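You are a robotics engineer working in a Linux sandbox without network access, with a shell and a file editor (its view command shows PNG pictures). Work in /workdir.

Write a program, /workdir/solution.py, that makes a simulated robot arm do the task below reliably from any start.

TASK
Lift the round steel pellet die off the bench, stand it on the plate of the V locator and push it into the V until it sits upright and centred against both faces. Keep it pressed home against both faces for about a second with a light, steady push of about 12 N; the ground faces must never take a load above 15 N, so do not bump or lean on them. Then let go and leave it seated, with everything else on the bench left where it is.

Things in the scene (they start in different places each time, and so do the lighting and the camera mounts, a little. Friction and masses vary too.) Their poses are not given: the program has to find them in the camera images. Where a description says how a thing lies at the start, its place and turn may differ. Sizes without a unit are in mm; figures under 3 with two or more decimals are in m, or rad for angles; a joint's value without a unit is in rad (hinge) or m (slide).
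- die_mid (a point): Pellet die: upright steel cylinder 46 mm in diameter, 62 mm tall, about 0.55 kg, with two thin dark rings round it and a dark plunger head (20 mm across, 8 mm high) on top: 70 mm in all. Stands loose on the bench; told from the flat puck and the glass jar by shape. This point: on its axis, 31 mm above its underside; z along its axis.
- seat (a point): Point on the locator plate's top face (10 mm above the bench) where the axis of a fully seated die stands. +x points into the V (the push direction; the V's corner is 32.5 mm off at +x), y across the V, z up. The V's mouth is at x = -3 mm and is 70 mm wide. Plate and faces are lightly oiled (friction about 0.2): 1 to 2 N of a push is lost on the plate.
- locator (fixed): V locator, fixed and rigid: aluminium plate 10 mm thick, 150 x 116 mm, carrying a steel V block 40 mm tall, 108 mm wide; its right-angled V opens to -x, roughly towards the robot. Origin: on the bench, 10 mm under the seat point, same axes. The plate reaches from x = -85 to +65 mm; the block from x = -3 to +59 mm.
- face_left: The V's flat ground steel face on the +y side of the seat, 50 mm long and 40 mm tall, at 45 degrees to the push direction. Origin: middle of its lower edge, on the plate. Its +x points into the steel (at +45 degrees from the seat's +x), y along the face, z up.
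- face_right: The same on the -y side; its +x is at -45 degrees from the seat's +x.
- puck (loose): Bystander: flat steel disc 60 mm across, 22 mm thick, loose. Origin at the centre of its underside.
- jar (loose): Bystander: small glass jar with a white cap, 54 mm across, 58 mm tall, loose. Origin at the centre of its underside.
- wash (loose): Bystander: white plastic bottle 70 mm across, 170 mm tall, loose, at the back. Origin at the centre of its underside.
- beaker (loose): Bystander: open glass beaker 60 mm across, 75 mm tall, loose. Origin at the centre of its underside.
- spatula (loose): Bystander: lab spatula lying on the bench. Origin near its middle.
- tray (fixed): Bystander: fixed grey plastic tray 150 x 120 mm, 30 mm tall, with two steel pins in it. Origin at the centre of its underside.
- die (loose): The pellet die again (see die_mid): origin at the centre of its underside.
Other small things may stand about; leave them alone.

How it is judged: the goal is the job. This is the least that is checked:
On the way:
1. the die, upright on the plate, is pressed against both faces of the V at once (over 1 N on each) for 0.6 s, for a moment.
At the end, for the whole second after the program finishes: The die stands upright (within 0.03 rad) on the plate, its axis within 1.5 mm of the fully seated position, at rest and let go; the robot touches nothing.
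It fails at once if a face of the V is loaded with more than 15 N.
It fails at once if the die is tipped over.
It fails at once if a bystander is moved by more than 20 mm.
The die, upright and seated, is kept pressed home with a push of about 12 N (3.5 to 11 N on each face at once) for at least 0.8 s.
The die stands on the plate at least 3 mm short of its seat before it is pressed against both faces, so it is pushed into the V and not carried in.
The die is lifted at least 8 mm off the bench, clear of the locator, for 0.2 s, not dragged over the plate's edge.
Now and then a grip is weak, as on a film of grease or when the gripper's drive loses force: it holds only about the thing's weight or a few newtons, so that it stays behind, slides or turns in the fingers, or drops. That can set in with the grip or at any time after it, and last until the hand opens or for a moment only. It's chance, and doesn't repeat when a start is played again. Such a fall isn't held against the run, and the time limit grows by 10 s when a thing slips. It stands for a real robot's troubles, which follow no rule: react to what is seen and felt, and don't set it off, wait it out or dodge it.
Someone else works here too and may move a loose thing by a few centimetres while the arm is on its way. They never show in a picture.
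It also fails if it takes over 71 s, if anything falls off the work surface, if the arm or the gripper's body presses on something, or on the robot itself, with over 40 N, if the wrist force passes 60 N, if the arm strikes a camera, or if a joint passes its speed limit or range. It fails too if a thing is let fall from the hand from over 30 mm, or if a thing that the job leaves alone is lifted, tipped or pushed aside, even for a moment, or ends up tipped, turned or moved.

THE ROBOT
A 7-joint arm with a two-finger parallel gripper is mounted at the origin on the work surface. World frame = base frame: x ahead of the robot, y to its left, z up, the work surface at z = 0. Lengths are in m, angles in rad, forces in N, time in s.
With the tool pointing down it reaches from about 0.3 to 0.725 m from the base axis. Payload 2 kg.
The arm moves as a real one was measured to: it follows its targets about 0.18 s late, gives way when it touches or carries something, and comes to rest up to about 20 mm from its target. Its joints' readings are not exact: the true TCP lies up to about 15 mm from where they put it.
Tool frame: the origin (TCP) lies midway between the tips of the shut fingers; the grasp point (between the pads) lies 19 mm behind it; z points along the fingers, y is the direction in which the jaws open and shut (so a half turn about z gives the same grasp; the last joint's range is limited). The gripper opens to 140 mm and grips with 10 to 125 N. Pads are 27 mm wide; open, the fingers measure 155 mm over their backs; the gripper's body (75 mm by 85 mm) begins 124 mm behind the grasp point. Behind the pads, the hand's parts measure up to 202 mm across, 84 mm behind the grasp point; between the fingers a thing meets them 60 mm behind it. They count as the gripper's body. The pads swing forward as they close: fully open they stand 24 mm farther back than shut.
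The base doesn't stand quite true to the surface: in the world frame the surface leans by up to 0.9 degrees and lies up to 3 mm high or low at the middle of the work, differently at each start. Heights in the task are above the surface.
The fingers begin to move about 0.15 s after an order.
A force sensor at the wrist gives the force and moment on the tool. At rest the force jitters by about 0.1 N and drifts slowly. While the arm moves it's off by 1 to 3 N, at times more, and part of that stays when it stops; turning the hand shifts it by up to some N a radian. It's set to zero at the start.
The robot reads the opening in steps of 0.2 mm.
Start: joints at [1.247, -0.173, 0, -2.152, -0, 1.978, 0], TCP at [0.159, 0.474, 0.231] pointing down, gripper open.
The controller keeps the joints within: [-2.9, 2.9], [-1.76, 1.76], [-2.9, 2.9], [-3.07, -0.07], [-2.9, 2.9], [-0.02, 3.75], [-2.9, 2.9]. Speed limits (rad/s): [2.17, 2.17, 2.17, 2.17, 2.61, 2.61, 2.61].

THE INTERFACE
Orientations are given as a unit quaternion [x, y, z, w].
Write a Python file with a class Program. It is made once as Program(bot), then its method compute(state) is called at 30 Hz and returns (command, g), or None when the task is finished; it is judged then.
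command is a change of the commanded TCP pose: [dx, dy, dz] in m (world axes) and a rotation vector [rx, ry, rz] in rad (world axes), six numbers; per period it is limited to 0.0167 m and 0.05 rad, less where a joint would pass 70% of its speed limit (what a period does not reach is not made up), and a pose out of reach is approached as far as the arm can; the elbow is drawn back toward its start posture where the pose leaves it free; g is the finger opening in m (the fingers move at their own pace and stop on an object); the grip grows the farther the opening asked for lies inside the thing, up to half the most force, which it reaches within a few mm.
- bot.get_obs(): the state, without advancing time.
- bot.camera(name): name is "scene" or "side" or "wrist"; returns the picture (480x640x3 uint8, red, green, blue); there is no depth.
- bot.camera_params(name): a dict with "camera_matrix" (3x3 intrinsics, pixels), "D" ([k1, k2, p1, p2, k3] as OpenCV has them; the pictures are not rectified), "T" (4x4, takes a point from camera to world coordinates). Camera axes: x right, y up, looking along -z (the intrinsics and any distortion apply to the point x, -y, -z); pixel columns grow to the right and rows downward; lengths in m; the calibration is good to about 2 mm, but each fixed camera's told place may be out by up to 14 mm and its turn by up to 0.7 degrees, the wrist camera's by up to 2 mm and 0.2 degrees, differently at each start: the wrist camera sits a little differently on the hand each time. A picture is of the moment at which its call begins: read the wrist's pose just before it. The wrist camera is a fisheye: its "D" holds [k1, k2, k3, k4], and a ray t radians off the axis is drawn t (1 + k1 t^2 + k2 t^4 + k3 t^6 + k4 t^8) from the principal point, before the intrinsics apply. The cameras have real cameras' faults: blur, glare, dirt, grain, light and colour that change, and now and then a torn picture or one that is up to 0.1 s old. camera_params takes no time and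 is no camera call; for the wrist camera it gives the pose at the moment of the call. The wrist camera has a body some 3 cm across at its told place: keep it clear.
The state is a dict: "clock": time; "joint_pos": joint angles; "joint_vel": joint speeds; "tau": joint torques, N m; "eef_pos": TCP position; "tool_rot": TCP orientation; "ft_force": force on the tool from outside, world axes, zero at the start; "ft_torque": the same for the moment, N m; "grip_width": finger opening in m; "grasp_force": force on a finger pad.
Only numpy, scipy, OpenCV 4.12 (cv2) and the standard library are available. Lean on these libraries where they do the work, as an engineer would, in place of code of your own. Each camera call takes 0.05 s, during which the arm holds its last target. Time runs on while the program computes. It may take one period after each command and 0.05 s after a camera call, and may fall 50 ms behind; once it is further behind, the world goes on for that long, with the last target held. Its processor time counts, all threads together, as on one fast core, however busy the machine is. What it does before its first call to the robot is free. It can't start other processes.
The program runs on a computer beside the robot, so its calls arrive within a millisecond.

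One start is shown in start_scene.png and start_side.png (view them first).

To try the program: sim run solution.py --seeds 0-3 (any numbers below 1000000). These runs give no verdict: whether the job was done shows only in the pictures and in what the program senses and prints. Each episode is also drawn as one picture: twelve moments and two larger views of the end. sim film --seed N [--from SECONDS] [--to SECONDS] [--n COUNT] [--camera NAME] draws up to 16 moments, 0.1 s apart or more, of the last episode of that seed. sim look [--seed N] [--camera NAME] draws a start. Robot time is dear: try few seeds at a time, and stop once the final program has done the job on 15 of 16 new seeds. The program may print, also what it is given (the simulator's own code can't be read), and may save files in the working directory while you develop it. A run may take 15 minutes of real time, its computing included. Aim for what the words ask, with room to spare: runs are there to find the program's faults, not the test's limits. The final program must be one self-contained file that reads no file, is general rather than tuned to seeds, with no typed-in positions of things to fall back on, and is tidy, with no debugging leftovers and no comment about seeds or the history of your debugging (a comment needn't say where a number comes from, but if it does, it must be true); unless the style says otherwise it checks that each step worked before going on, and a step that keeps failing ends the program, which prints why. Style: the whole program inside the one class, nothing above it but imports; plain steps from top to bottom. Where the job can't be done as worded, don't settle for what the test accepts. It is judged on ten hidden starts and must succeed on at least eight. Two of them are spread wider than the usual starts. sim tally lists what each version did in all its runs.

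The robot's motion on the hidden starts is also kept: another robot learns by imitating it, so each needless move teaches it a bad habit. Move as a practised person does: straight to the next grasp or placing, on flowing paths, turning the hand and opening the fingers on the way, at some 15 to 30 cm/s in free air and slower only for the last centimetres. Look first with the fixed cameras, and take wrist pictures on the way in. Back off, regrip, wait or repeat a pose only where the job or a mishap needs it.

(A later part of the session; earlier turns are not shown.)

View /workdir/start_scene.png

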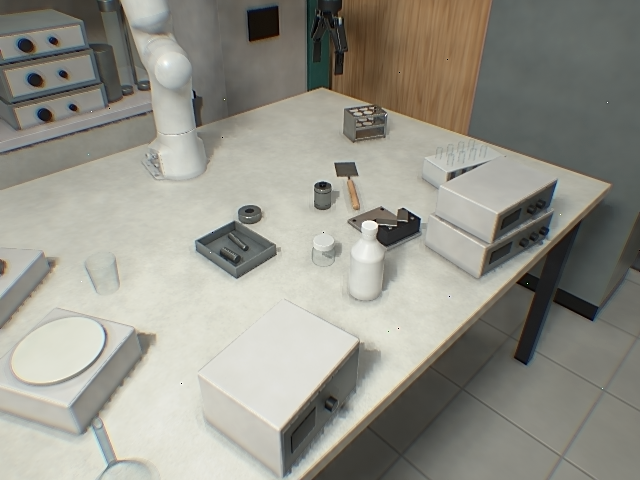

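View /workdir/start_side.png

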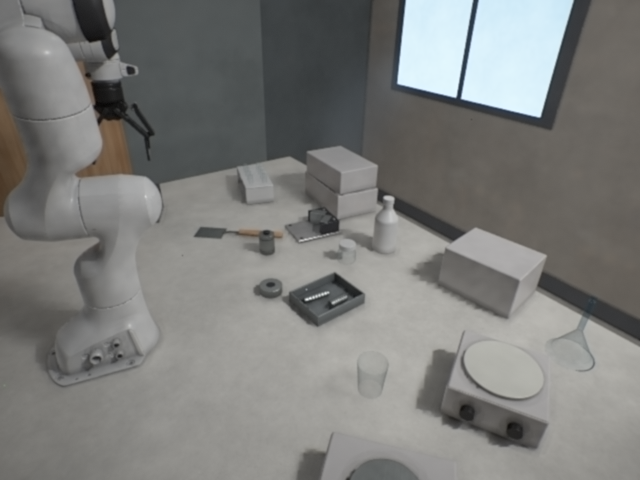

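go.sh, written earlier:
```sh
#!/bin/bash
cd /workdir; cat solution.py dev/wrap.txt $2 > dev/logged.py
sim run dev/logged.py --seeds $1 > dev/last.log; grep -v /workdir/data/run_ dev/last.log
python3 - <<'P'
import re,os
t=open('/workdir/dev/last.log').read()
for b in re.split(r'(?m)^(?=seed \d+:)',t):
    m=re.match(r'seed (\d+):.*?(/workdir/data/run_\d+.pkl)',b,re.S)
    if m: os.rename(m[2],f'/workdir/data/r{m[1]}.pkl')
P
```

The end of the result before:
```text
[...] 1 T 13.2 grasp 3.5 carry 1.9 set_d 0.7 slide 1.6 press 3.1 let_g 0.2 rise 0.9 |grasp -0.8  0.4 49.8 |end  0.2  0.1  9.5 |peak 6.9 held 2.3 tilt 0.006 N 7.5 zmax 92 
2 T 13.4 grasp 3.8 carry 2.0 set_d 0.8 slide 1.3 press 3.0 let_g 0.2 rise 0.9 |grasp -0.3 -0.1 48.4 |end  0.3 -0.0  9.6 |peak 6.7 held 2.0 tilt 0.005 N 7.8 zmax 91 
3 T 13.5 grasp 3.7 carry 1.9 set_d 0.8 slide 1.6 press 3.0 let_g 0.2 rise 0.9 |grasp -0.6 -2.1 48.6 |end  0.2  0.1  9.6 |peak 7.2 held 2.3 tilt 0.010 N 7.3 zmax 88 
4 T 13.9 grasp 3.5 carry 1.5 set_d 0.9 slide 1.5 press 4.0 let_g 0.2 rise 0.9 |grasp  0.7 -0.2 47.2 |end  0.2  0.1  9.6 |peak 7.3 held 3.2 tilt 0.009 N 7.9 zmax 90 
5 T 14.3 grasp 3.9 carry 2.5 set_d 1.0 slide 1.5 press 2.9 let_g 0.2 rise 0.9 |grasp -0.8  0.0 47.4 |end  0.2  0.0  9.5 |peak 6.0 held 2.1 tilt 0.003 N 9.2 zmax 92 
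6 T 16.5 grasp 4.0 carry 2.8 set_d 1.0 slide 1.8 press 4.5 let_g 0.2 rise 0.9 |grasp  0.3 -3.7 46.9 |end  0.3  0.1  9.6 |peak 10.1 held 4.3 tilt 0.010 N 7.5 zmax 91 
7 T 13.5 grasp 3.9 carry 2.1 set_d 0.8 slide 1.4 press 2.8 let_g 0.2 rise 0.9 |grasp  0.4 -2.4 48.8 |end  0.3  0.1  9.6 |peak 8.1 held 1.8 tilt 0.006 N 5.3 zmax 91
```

```bash
cd /workdir; cat solution.py; cat dev/go.sh; cat dev/wrap.txt; cat dev/sum.py
```

```bash
cd /workdir; sim tally
```

```text
"""Stand the pellet die on the V locator, press it home with 12 N and leave it seated."""
from collections import deque
from copy import deepcopy
from types import SimpleNamespace

import cv2
import numpy as np
from scipy.interpolate import BSpline
from scipy.ndimage import maximum_filter
from scipy.optimize import least_squares
from scipy.spatial.transform import Rotation


class Program:
    """Units are m, rad, N and s. A thing's pose is [x, y, z, yaw] of its origin."""

    # The job
    PLATE = 0.010          # the plate's top above the bench
    WEIGHT = 5.4           # of the die
    OPEN = 0.068           # finger opening round the 46 mm die
    SHUT = 0.030           # opening asked for to grip it firmly
    GRIP_HEIGHT = 0.047    # TCP above the die's underside: the pads must pass over the 40 mm V block
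    SHALLOW_GRIP = 0.0406  # the fingers flex to less than this opening when only their very tips hold the die
    HOVER = 0.105          # TCP above the die's underside when the fingers are well clear of it
    CARRY_HEIGHT = 0.080   # the die's underside clears the jar, the puck, the tray and the V block
    RUN_UP = 0.018         # the die is stood this far short of its seat
    LEAN = 0.006           # and leaning back this much, as the push pitches it forward
    SLIDE_SPEED = 0.016
    STAND = 7.5            # load kept between die and plate, so that the push does not tip the die
    PUSH = 12.0
    PUSH_TIME = 1.1
    TRIES = 5

    # The arm: links (a, d, alpha in degrees) and a model of how it follows its target
    LINKS = ((0, 0.333, 0), (0, 0, -90), (0, 0.316, 90), (0.0825, 0, 90),
             (-0.0825, 0.384, -90), (0, 0, 90), (0.088, 0.107, 90))
    JOINT_SPRINGS = np.diag([40.0, 30, 50, 25, 35, 25, 10])
    FLANGE_SPRINGS = np.diag([400.0, 400, 400, 15, 15, 15])
    JOINT_FRICTION = np.array([0.65, 0.95, 0.55, 0.85, 0.5, 0.45, 0.35])  # the part made up for, N m
    LAG = 0.18
    COAST = 0.002                      # the hand runs this far past the end of a slow move
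    POSE_GAIN, FORCE_GAIN = 2.0, 2.5   # integral gains, 1/s
    FORCE_SLACK = np.array([0.2, 0.5, 1.0])   # force errors left alone: along the V, across it, up
    TILT_SLACK = 0.012                 # turn left alone while pressing, as correcting it would add to the push

    def __init__(self, bot):
        cv2.setNumThreads(1)
        self.bot = bot
        self.shapes = self.make_shapes()
        self.lens_maps = {}
        self.state = None
        self.last_look = -1.0
        self.locator = np.zeros(4)
        self.die_fixes, self.locator_fixes = [], []   # poses from the wrist camera
        self.reach_deeper = 0.0                       # added depth after a grip that was too shallow

        self.speed = 0.0
        self.soft = np.zeros(3, bool)   # the locator's axes that are under force control
        self.wanted = np.zeros(3)       # force to be felt along the soft axes
        self.effort = np.zeros(3)       # force the hand is expected to exert, in the locator's axes
        self.trim = np.zeros(6)         # integral part of the wrench
        self.rubbing = np.zeros(7)      # which way each joint last moved, -1 to 1
        self.past_aims, self.past_wanted, self.forces = deque(maxlen=15), deque(maxlen=6), deque(maxlen=14)
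        self.steps = self.job()

    def compute(self, state):
        self.sense(state)
        try:
            next(self.steps)
        except StopIteration:
            return None
        return self.servo(), self.opening

    # ------------------------------------------------------------------ the job
    # Each step yields once a period and returns None, or else what went wrong.

    def job(self):
        trouble = yield from self.survey()
        if trouble:
            print("Stopped:", trouble)
            return
        for attempt in range(1, self.TRIES + 1):
            trouble = yield from self.grasp()
            if not trouble and not self.on_runway():
                trouble = (yield from self.carry()) or (yield from self.set_down())
                if trouble and self.holding():
                    print("Stopped with the die in the hand:", trouble)
                    return
            trouble = trouble or (yield from self.slide()) or (yield from self.press())
            yield from self.let_go()
            if not trouble:
                yield from self.rise()
                trouble = yield from self.check_seated()
            if not trouble:
                print("Done: the die is seated.")
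                return
            print(f"Try {attempt}: {trouble}")
            trouble = yield from self.find_die_again()
            if trouble:
                print("Stopped:", trouble)
                return
        print("Stopped: too many failed tries")

    def survey(self):
        """Find the die, the locator and the tall bottle with the fixed cameras."""
        for _ in range(self.TRIES):
            views = self.look_at_bench()
            self.die, die_score = self.search_bench(views, "die")
            self.locator, locator_score = self.search_bench(views, "locator")
            self.bottle, _ = self.search_bench(views, "bottle")
            self.die_at_survey = self.die
            yield
            if die_score > 0.3 and locator_score > 0.11:
                return None
        return "the fixed cameras do not show both the die and the locator"

    def grasp(self):
        """Swing over the die, sink round its top under the wrist camera's guidance, and grip."""
        self.opening = self.OPEN
        if np.linalg.norm((self.die[:3] - self.tcp)[:2]) > 0.014:
            if self.hand_is_low():
                yield from self.rise()
            for left in self.travel(self.plan_swoop(), 0.28, 0.06, self.clear_yaw(self.die)):
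                if left < 0.36:
                    self.watch_die()
                yield

        height = self.GRIP_HEIGHT - self.reach_deeper
        height += self.COAST * np.sign(self.tcp[2] - self.die[2] - height)
        deadline = self.now + 5.0
        while True:
            goal = self.die[:3] + [0, 0, height]
            beside, above = np.linalg.norm((self.tcp - goal)[:2]), self.tcp[2] - goal[2]
            if -0.004 < above < 0.0015 and beside < 0.004:
                break
            if self.now > deadline or self.force_jump() > 6:
                yield from self.rise()
                return "the fingers did not get down round the die"
            if above > 0.025 and (beside > 0.008 or not self.die_is_sure()):
                goal[2] = self.die[2] + self.HOVER - 0.015
            self.steer(goal, 0.07)
            if above > 0.005:
                self.watch_die()
            yield

        self.hanging = self.earlier_force() - [0, 0, self.WEIGHT]
        self.opening = self.SHUT
        deadline = self.now + 0.8
        while self.state["grasp_force"] < 57 and self.now < deadline:
            self.steer(goal, 0.07)
            yield
        if self.state["grip_width"] < self.SHALLOW_GRIP:
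            self.reach_deeper = min(self.reach_deeper + 0.007, 0.014)
            return "the fingers did not reach far enough down the die"
        if not self.gripping():
            return "no firm grip on the die"
        self.in_hand = self.turn.inv().apply(self.die[:3] - self.tcp) * [1, 0, 1]
        return None

    def carry(self):
        """Lift the die and bring it over the plate, in front of the V."""
        began, floor = self.now, self.tcp[2]
        for left in self.travel(self.plan_carry(), 0.22, 0.04, self.clear_yaw(self.locator), self.LEAN):
            self.effort[2] = self.WEIGHT * min((self.now - began) / 0.2, 1)
            if not self.holding():
                return "the die slipped out of the fingers"
            if self.now > began + 1.0 and self.force_jump() > 15:
                return "the die struck something"
            if left < 0.24 and self.tcp[2] > floor + 0.02:
                self.watch_locator()
            deadline = self.now + 2.0
            while left < 0.045 and not self.locator_fixes:
                if self.now > deadline:
                    return "the wrist camera does not show the locator"
                self.speed = 0.0
                self.watch_locator()
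                yield
            yield
        return None

    def set_down(self):
        """Lower the die until the plate takes its weight."""
        deadline = self.now + 3.0
        while True:
            self.hanging = self.earlier_force()
            if not self.holding():
                return "the die slipped out of the fingers"
            if self.felt()[2] > 3.0:
                self.reach_deeper = 0.0
                return None
            if self.now > deadline:
                return "the die did not come to stand on the plate"
            gap = self.die_in_v()[2] - self.PLATE
            self.steer(self.hand_at(-self.RUN_UP, -0.02), np.clip(2.5 * gap, 0.018, 0.04))
            if gap > 0.012:
                self.watch_locator()
            yield

    def slide(self):
        """Slide the standing die along the plate until it meets the V."""
        self.soft = np.array([False, False, True])
        self.wanted = np.array([0, 0, self.STAND])
        self.effort = np.array([0.2 * self.STAND, 0, self.WEIGHT - self.STAND])
        self.past_wanted.clear()
        self.free_trim = self.trim.copy()
        deadline = self.now + 7.0
        while self.felt()[0] > -3.3 or self.die_in_v()[0] < -0.006:
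            if not self.gripping() or self.die_in_v()[0] > 0.009:
                return "the die did not slide along with the fingers"
            if self.felt()[2] > 3.0 and not 0.0405 < self.grip_height() < 0.057:
                return "the fingers are too high or too low on the die"
            if self.now > deadline or self.felt()[0] < -8.0:
                return "the die was stopped short of the V"
            self.steer(self.hand_at(0.02, 0), self.SLIDE_SPEED)
            yield
        return None

    def press(self):
        """Build up the push, let the V centre the die, hold the push, and ease it off."""
        self.soft = np.array([True, True, True])
        self.wanted[0] = self.felt()[0]
        self.past_wanted.clear()
        held, farthest, deadline = 0.0, 0.009, self.now + 6.0
        while held < self.PUSH_TIME:
            self.ramp_push(self.PUSH, 10.0)
            along, across, _ = self.felt()
            held = held + self.dt if abs(along + self.PUSH) < 1.5 and abs(across) < 2.5 else 0.0
            if along < -8.0:
                farthest = min(farthest, self.die_in_v()[0] + 0.003)
            if not self.gripping() or self.die_in_v()[0] > farthest or self.grip_height() < 0.04:
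                return "the fingers slid on the die"
            if self.now > deadline:
                return "the push did not settle"
            yield
        deadline = self.now + 1.5
        while self.felt()[0] < -4.0 and self.now < deadline:
            self.ramp_push(0.0, 20.0)
            yield
        return None

    def let_go(self):
        """Stop pushing and open the fingers where they are."""
        if self.soft.any():
            self.soft = np.zeros(3, bool)
            self.aim, self.trim = self.tcp.copy(), self.free_trim
            self.past_aims.clear()
        self.speed, self.effort, self.opening = 0.0, np.zeros(3), self.OPEN
        deadline = self.now + 1.0
        while self.state["grip_width"] < self.OPEN - 0.005 and self.now < deadline:
            yield

    def rise(self):
        """Draw the fingers straight up, clear of the die."""
        ends = [self.aim.copy(), self.aim + [0, 0, self.HOVER - self.GRIP_HEIGHT]]
        yield from self.travel(lambda: ends, 0.15, 0.0)

    def check_seated(self):
        """Measure the locator and the die on it in one and the same wrist picture."""
        up = np.array([0, 0, self.PLATE, 0])
        for _ in range(self.TRIES):
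            view = self.look("wrist")
            without_die = deepcopy(view)
            self.hide_die(without_die, (self.locator + up)[:3])
            locator = self.locate(without_die, "locator", self.locator, 0.006, 0.015)
            die = None if locator is None else self.locate(view, "die", locator + up, 0.012, 0.0)
            if die is not None and np.linalg.norm((die - locator)[:2]) < 0.003:
                return None
            yield
        return "the die is not seen in its seat"

    def find_die_again(self):
        """After a mishap: look under the hand, and failing that from higher up and with the fixed cameras."""
        for attempt in range(self.TRIES):
            deadline = self.now + 0.6
            while np.abs(self.state["joint_vel"]).max() > 0.1 and self.now < deadline:
                yield
            guess = np.r_[self.tcp[:2], self.die[2] + 0.5 * self.PLATE, 0]
            die = self.locate(self.look("wrist"), "die", guess, 0.021 if self.hand_is_low() else 0.12, 0.02)
            self.die_fixes = [] if die is None else [die]
            if die is None and attempt > 0:
                die, score = self.search_bench(self.look_at_bench(), "die")
                die = die if score > 0.33 else None
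            yield
            if die is not None:
                self.die = self.on_plate(die)
                return None
            if attempt < 2:
                yield from self.rise()
        return "no upright die to be seen"

    # ------------------------------------------------------------------ places and routes

    @staticmethod
    def heading(yaw):
        return Rotation.from_rotvec([0, 0, yaw]).as_matrix()

    def local(self, pose, points):
        return (points - pose[:3]) @ self.heading(pose[3])

    def die_in_v(self):
        """The held die's underside in the locator's frame."""
        return self.local(self.locator, self.tcp + self.turn.apply(self.in_hand))

    def hand_at(self, x, lift):
        """Where the TCP is when the held die is at x on the V's centre line, lift above the plate."""
        die = self.locator[:3] + self.heading(self.locator[3]) @ [x, 0, self.PLATE + lift]
        return die - self.aim_turn.apply(self.in_hand)

    def grip_height(self):
        """Height of the TCP over the plate."""
        return self.tcp[2] - self.locator[2] - self.PLATE

    def hand_is_low(self):
        return self.tcp[2] < self.die[2] + self.HOVER - 0.02

    def on_plate(self, die):
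        """The die's pose, put at the plate's better known height if that is where it stands."""
        x, y, _ = self.local(self.locator, die[:3])
        if self.locator_fixes and -0.08 < x < 0.01 and abs(y) < 0.053:
            return np.r_[die[:2], self.locator[2] + self.PLATE, 0]
        return die

    def on_runway(self):
        """Whether the gripped die already stands on the plate in front of the V."""
        x, y, _ = self.die_in_v()
        return bool(self.locator_fixes) and -0.06 < x < 0.005 and abs(y) < 0.006 + 0.3 * abs(x)

    def room_for_hand(self, points, yaw):
        """Least gap, seen from above, between the bottle and the hand with its TCP at the points. The bottle
< truncated lines 330-533 >
...zero,
                         side * c, side * s, zero, zero + dark]

        def mirrored(*parts):
            half = np.vstack(parts)
            return np.r_[half, half * [1, -1, 1, -1, 1, -1, 1, -1, 1, 1]]

        def flanks(r0, z0, r1, z1, count):
            return mirrored(line((0, r0, z0), (0, r1, z1), count))

        def locator(plate, screws, n):
            return mirrored(
                # the plate's outline and its screws
                line((-85, 58, 9), (-85, 0, 9), plate, 0, (1, 0)), line((-85, 58, 0), (-85, 0, 0), plate, 0, (-1, 0)),
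                line((-10, 58, 9), (-85, 58, 9), plate, 0, (0, -1)), line((-10, 58, 0), (-85, 58, 0), plate, 0, (0, 1)),
                ring(4.5, 12, screws, 1, centre=(-68.5, 46.5)),
                # the dark block's outline and its bolts
                line((59, 0, 50), (59, 54, 50), 3 * n, 1, (-1, 0)), line((59, 0, 10), (59, 54, 10), 3 * n, 1, (1, 0)),
                line((59, 54, 50), (-3, 54, 50), 3 * n, 1, (0, -1)), line((59, 54, 10), (-3, 54, 10), 3 * n, 1, (0, 1)),
                line((-3, 54, 10), (-3, 35, 10), n, 1, (-1, 0)), line((-3, 54, 50), (-3, 35, 50), n, 1, (1, 0)),
                ring(5.5, 53, 3 * n, -1, centre=(47, 36)),
                # the top of the bright steel that carries a face
                line((-3, 35, 50), (32.5, 0, 50), 2 * n), line((32.5, 0, 50), (50, 17.5, 50), n, -1),
                line((50, 17.5, 50), (14.5, 53, 50), 3 * n, -1), line((14.5, 53, 50), (-3, 35, 50), n, -1))

        shapes = {
            "die": [ring(23, 62, 14), ring(23, 0, 14, 0, 1), flanks(23, 4, 23, 58, 5), ring(10, 66, 10, 1)],
            # From close by the die's foot is lost in shadow; its upper dark ring and the plunger are sharp.
            "die, close": [ring(23, 60.5, 64, 0, -1), flanks(22.8, 10, 22.8, 58, 6),
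                           ring(23.2, 49, 32, 1, 1), ring(23.2, 57, 32, -1, 1),
                           ring(9.3, 69, 24, 1, -1), ring(9.3, 64, 24, 1, 1)],
            "bottle": [ring(35, 0, 14, 0, 1), flanks(35, 5, 35, 110, 7), flanks(33, 120, 17, 142, 2),
                       flanks(17, 155, 17, 170, 1), ring(17, 170, 6)],
            "locator": [locator(4, 4, 1)],
            "locator, close": [locator(6, 32, 4)]}
        return {name: np.vstack(parts) * np.r_[[0.001] * 3, [1] * 7] for name, parts in shapes.items()}

    def look_at_bench(self):
        return [self.look("scene", 3), self.look("side", 3)]

    def look(self, name, shots=1):
        """Take a picture, or the median of several, straighten it and work out its edges."""
        self.last_look = self.now
        wrist = name == "wrist"
        camera = self.bot.camera_params(name)
        greys = [cv2.cvtColor(self.bot.camera(name), cv2.COLOR_RGB2GRAY) for _ in range(shots)]
        grey = (np.median(greys, axis=0) if shots > 1 else greys[0]).astype(np.float32)

        border = (80, 30) if wrist else (0, 0)   # a straightened fisheye picture needs more room
        matrix = np.array(camera["camera_matrix"])
        pinhole = matrix + [[0, 0, border[0]], [0, 0, border[1]], [0, 0, 0]]
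        if name not in self.lens_maps:
            make = cv2.fisheye.initUndistortRectifyMap if wrist else cv2.initUndistortRectifyMap
            size = (grey.shape[1] + 2 * border[0], grey.shape[0] + 2 * border[1])
            self.lens_maps[name] = make(matrix, np.array(camera["D"]), np.eye(3), pinhole, size, cv2.CV_16SC2)
        grey = cv2.remap(grey, *self.lens_maps[name], cv2.INTER_LINEAR, borderMode=cv2.BORDER_REPLICATE)
        grey = cv2.GaussianBlur(grey, (0, 0), 1.2 if wrist else 1.0)

        dx, dy = cv2.Sobel(grey, -1, 1, 0, scale=1 / 8), cv2.Sobel(grey, -1, 0, 1, scale=1 / 8)
        scale = cv2.magnitude(dx, dy) + (0.015 if wrist else 0.03) * (grey + 8)
        view = SimpleNamespace(
            eye=np.array(camera["T"])[:3, 3],
            matrix=pinhole @ np.diag([1, -1, -1]) @ np.linalg.inv(camera["T"])[:3],
            slope=cv2.merge([dx, dy]),                  # for placing an edge exactly
            edges=cv2.merge([dx / scale, dy / scale]))  # length 0 to 1 in any light
        if wrist:
            self.hide_fingers(view)
        return view

    @staticmethod
    def pixels(view, points):
        seen = points @ view.matrix[:, :3].T + view.matrix[:, 3]
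        return seen[..., :2] / seen[..., 2:]

    def hide(self, view, points):
        """Blank what lies behind the convex hull of the points."""
        hull = cv2.convexHull(self.pixels(view, points).round().astype(np.int32))
        for layer in (view.slope, view.edges):
            cv2.fillConvexPoly(layer, hull, (0, 0))

    def hide_die(self, view, underside):
        self.hide(view, self.shapes["die"][:, :3] * 1.13 + underside - [0, 0, 0.003])

    def hide_fingers(self, view):
        """Blank the hand. A part's two ends are given as (inner y, outer y, depth behind the TCP) in mm."""
        half = self.state["grip_width"] * 500
        pad = [(half - 1.5, half + 10, -2), (half - 1.5, half + 10, 65)]
        inner_link = [(half - 2, half + 18, 50), (half / 2 - 6, half / 2 + 17, 140)]
        outer_link = [(half + 5, half + 35, 72), (half / 2 + 10, half / 2 + 51, 140)]
        body = [(0, 70, 141), (0, 70, 160)]
        for part in (pad, inner_link, outer_link, body):
            corners = np.array([(x, y, -depth) for *ys, depth in part for x in (-14, 14) for y in ys]) / 1000
            for side in (1, -1):
                self.hide(view, self.tcp + self.turn.apply(corners * [1, side, 1]))

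    def facing(self, view, name, pose):
        """The edges of a shape that show from the camera: points, directions in the picture, dark sides.
        A round thing is turned to face the camera, so that its flanks are its outline."""
        sight = view.eye - pose[:3]
        frame = self.heading(pose[3] if name.startswith("locator") else np.arctan2(sight[1], sight[0]))
        rows = self.shapes[name]
        rows = rows[np.sum((sight @ frame - rows[:, :3]) * rows[:, 6:9], axis=1) >= 0]
        points, ahead = rows[:, :3] @ frame.T, (rows[:, :3] + 0.001 * rows[:, 3:6]) @ frame.T
        along = self.pixels(view, pose[:3] + ahead) - self.pixels(view, pose[:3] + points)
        along /= np.linalg.norm(along, axis=1, keepdims=True) + 1e-9
        return points, along.astype(np.float32), rows[:, 9].astype(np.float32)

    def match(self, view, name, places, yaw):
        """How well, up to 1, the picture's edges follow the shape put at each of some nearby places."""
        points, along, dark = self.facing(view, name, np.r_[places.mean(axis=0), yaw])
        base = (places @ view.matrix[:, :3].T + view.matrix[:, 3]).astype(np.float32)
        shape = (points @ view.matrix[:, :3].T).astype(np.float32)
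        u, v, w = (base[:, i, None] + shape[:, i] for i in range(3))
        dx, dy = cv2.split(cv2.remap(view.edges, u / w, v / w, cv2.INTER_LINEAR))
        across = dy * along[:, 0] - dx * along[:, 1]
        across = np.where(dark == 0, np.abs(across), across * dark)
        return (across - np.abs(dx * along[:, 0] + dy * along[:, 1])).mean(axis=1)

    def scan(self, view, name, grid, yaws, tile):
        """Scores for every place of a grid and every yaw, worked out tile by tile."""
        scores = np.zeros((*grid.shape[:3], len(yaws)), np.float32)
        for i in range(0, grid.shape[0], tile):
            for j in range(0, grid.shape[1], tile):
                places = grid[i:i + tile, j:j + tile]
                for k, yaw in enumerate(yaws):
                    found = self.match(view, name, places.reshape(-1, 3), yaw)
                    scores[i:i + tile, j:j + tile, :, k] = found.reshape(places.shape[:3])
        return scores

    def search_bench(self, views, name):
        """Best pose of a shape anywhere on the bench before the arm, and its score. The fixed cameras'
        calibrations disagree, so each may put the shape a little way from where the other does."""
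        step, yaws = (0.008, np.linspace(-0.75, 0.75, 11)) if name == "locator" else (0.004, [0.0])
        grid = np.stack(np.meshgrid(np.arange(0.28, 0.9, step), np.arange(-0.46, 0.46, step), [0.0]), axis=-1)
        scores = np.array([self.scan(view, name, grid, yaws, 40)[:, :, 0] for view in views])
        slack = round(0.016 / step)
        agreed = maximum_filter(scores, (1, 2 * slack + 1, 2 * slack + 1, 1)).mean(axis=0)
        i, j, k = np.unravel_index(agreed.argmax(), agreed.shape)
        near = np.s_[max(i - slack, 0):i + slack + 1, max(j - slack, 0):j + slack + 1]
        peaks = [score[near][..., k] for score in scores]
        places = [grid[near].reshape(-1, 3)[peak.argmax()] for peak in peaks]
        weights = [max(peak.max(), 0.01) ** 2 for peak in peaks]
        return np.r_[np.average(places, axis=0, weights=weights), yaws[k]], agreed.max()

    def locate(self, view, name, guess, reach, height_slack):
        """A thing's pose in a wrist picture, near the guess; None if it is not clearly seen.
        The puck looks like a die that stands too high, so the runner-up gets its turn too."""
        span = np.arange(-reach, reach + 0.001, 0.003)
        grid = np.stack(np.meshgrid(span, span, [-0.01, 0, 0.01] if height_slack else [0]), axis=-1) + guess[:3]
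        yaws = guess[3] + np.linspace(-2.5, 2.5, 5) * reach if name == "locator" else [0.0]
        scores = self.scan(view, name, grid, yaws, 24)
        for _ in range(2):
            if scores.max() < (0.2 if name == "locator" else 0.25):
                break
            best = np.unravel_index(scores.argmax(), scores.shape)
            pose = np.r_[grid[best[:3]], yaws[best[3]]]
            for window in (6, 4, 3):
                pose, share = self.fit(view, name + ", close", pose, window, height_slack > 0)
            if share > 0.42 and abs(pose[2] - guess[2]) <= height_slack:
                return pose
            scores[np.linalg.norm((grid - grid[best[:3]])[..., :2], axis=-1) < 0.025] = 0
        return None

    def fit(self, view, name, pose, window, free_height):
        """Fit a shape to the strongest edges within a window of pixels; also the share of it that fits."""
        points, along, dark = self.facing(view, name, pose)
        at, normal = self.pixels(view, pose[:3] + points), along[:, ::-1] * [-1, 1]
        offsets = np.arange(-window, window + 0.1, 0.25)
        probes = (at[:, None] + offsets[:, None] * normal[:, None]).astype(np.float32)
        slope, edge = (np.einsum("ijk,ik->ij", cv2.remap(layer, probes, None, cv2.INTER_CUBIC), normal)
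                       for layer in (view.slope, view.edges))
        slope = np.where(dark[:, None] == 0, np.abs(slope), slope * dark[:, None])
        peak = slope.argmax(axis=1)
        weight = np.abs(edge[np.arange(len(peak)), peak])
        shown = (slope != 0).all(axis=1)
        used = shown & (peak > 0) & (peak < len(offsets) - 1) & (weight > 0.3) & (slope.max(axis=1) > 0)
        if used.sum() < 20:
            return pose, 0.0
        found = (at + offsets[peak, None] * normal)[used]
        units = np.array([0.001, 0.001, 0.001 * free_height, 0.01 * name.startswith("locator")])

        def misses(change):
            moved = pose[:3] + units[:3] * change[:3] + points[used] @ self.heading(units[3] * change[3]).T
            miss = np.sum((self.pixels(view, moved) - found) * normal[used], axis=1)
            return np.r_[miss * weight[used], 0.03 * change]

        best = least_squares(misses, np.zeros(4), loss="cauchy", f_scale=window / 6, max_nfev=8)
        return pose + best.x * units, np.sum(np.abs(best.fun[:-4]) < 0.8) / shown.sum()
#!/bin/bash
cd /workdir; cat solution.py dev/wrap.txt $2 > dev/logged.py
sim run dev/logged.py --seeds $1 > dev/last.log; grep -v /workdir/data/run_ dev/last.log
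python3 - <<'P'
import re,os
t=open('/workdir/dev/last.log').read()
for b in re.split(r'(?m)^(?=seed \d+:)',t):
    m=re.match(r'seed (\d+):.*?(/workdir/data/run_\d+.pkl)',b,re.S)
    if m: os.rename(m[2],f'/workdir/data/r{m[1]}.pkl')
P

import pickle, time
Base = Program
class Program(Base):
    def __init__(self, bot):
        self.log=[]; self.pics=[]; self.fits=[]; self.real=bot
        outer=self
        class B:
            def camera_params(s,n): return bot.camera_params(n)
            def get_obs(s): return bot.get_obs()
            def camera(s,n):
                p=bot.camera_params(n); im=bot.camera(n); outer.pics.append(dict(name=n,p=p,im=im,state=outer.state,step=outer.where())); return im
        Base.__init__(self,B())
    def where(self):
        g=self.steps
        try: return g.gi_yieldfrom.__name__
        except Exception: return getattr(self,'_w','?')
    def locate(self,view,name,guess,reach,hs):
        r=Base.locate(self,view,name,guess,reach,hs)
        self.fits.append(dict(pic=len(self.pics)-1,name=name,guess=np.array(guess),reach=reach,hs=hs,res=r,t=self.now,in_hand=getattr(self,'in_hand',None)))
        if name=='die' and hs==0 and r is not None: print('seat',(self.local(np.array(guess),r[:3])*1e3).round(1)[:2])
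        return r
    def compute(self,state):
        t=time.process_time()
        r=Base.compute(self,state); self._w=self.where()
        self.log.append(dict(state,step=self._w,aim=self.aim.copy(),aim_turn=self.aim_turn.as_quat(),target=self.target.copy(),trim=self.trim.copy(),
            felt=self.felt() if hasattr(self,'hanging') else np.zeros(3),inv=self.die_in_v() if hasattr(self,'in_hand') else np.zeros(3),loc=self.locator.copy(),die=np.array(getattr(self,'die',np.zeros(4))),cpu=time.process_time()-t,g=self.opening))
        if r is None or len(self.log)%45==0:
            if not hasattr(self,'fn'):
                self.fn='/workdir/data/run_%d.pkl'%int(time.time()*1e6); print(self.fn); self.f=open(self.fn,'wb'); self.n=[0,0,0]
            L=(self.log,self.pics,self.fits)
            pickle.dump([x[n:] for x,n in zip(L,self.n)],self.f); self.f.flush(); self.n=[len(x) for x in L]
        return r
import sys
from rep import *
for s in sys.argv[1:]:
    log,pics,fits=run(s);T={}
    for a,b in zip(log,log[1:]): T[a['step']]=T.get(a['step'],0)+b['clock']-a['clock']
    pr=[l for l in log if .04<l['grip_width']<.045 and l['felt'][0]<-10.5 and abs(l['inv'][0])<.012 and l['felt'][2]>3]
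    txt=f'{s:>4} T{log[-1]["clock"]:5.1f} '+' '.join(f'{k[:5]} {v:.1f}' for k,v in T.items() if k not in('?','survey'))
    if pr:
        F=np.array([l['felt'] for l in pr]);l=pr[len(pr)//2]
        e=(R.from_quat(l['tool_rot'])*R.from_quat(l['aim_turn']).inv()).as_rotvec()@R.from_euler('z',l['loc'][3]).as_matrix()
        txt+=f" |hold {len(pr)/30:.1f} Fmax {-F[:,0].min():.1f} Fy {np.abs(F[:,1]).max():.1f} N {F[:,2].min():.1f}-{F[:,2].max():.1f} |V {f(l['inv']*1e3,1,4)} w {l['grip_width']*1e3:.1f} gh {(l['eef_pos'][2]-l['loc'][2]-.01)*1e3:.1f} tilt {f(e[:2]*1e3,0,3)}"
    txt+=' | '+''.join((x['name'][0].upper() if x['res'] is not None else x['name'][0]) for x in fits)
    print(txt)
```

```text
version 1, dev/grab.py: 2 runs, on seeds 0-1; peak wrist force 0 N, highest fall 0 mm, largest shift of a thing to be left alone 0 mm
version 2, dev/grab.py: 22 runs, on seeds 2-23; peak wrist force 0 N, highest fall 0 mm, largest shift of a thing to be left alone 0 mm
version 3, dev/ex1.py: 1 runs, on seeds 5; peak wrist force 1 N, highest fall 0 mm, largest shift of a thing to be left alone 0 mm
version 4, dev/logged.py: 1 runs, on seeds 5; peak wrist force 25 N, highest fall 19 mm, largest shift of a thing to be left alone 53 mm
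version 5, dev/logged.py: 3 runs, on seeds 0-2; peak wrist force 13 N, highest fall 0 mm, largest shift of a thing to be left alone 0 mm
version 6, dev/logged.py: 3 runs, on seeds 2-4; peak wrist force 14 N, highest fall 0 mm, largest shift of a thing to be left alone 0 mm
version 7, dev/logged.py: 6 runs, on seeds 6-11; peak wrist force 13 N, highest fall 0 mm, largest shift of a thing to be left alone 0 mm
The program as it stands hasn't run.
```

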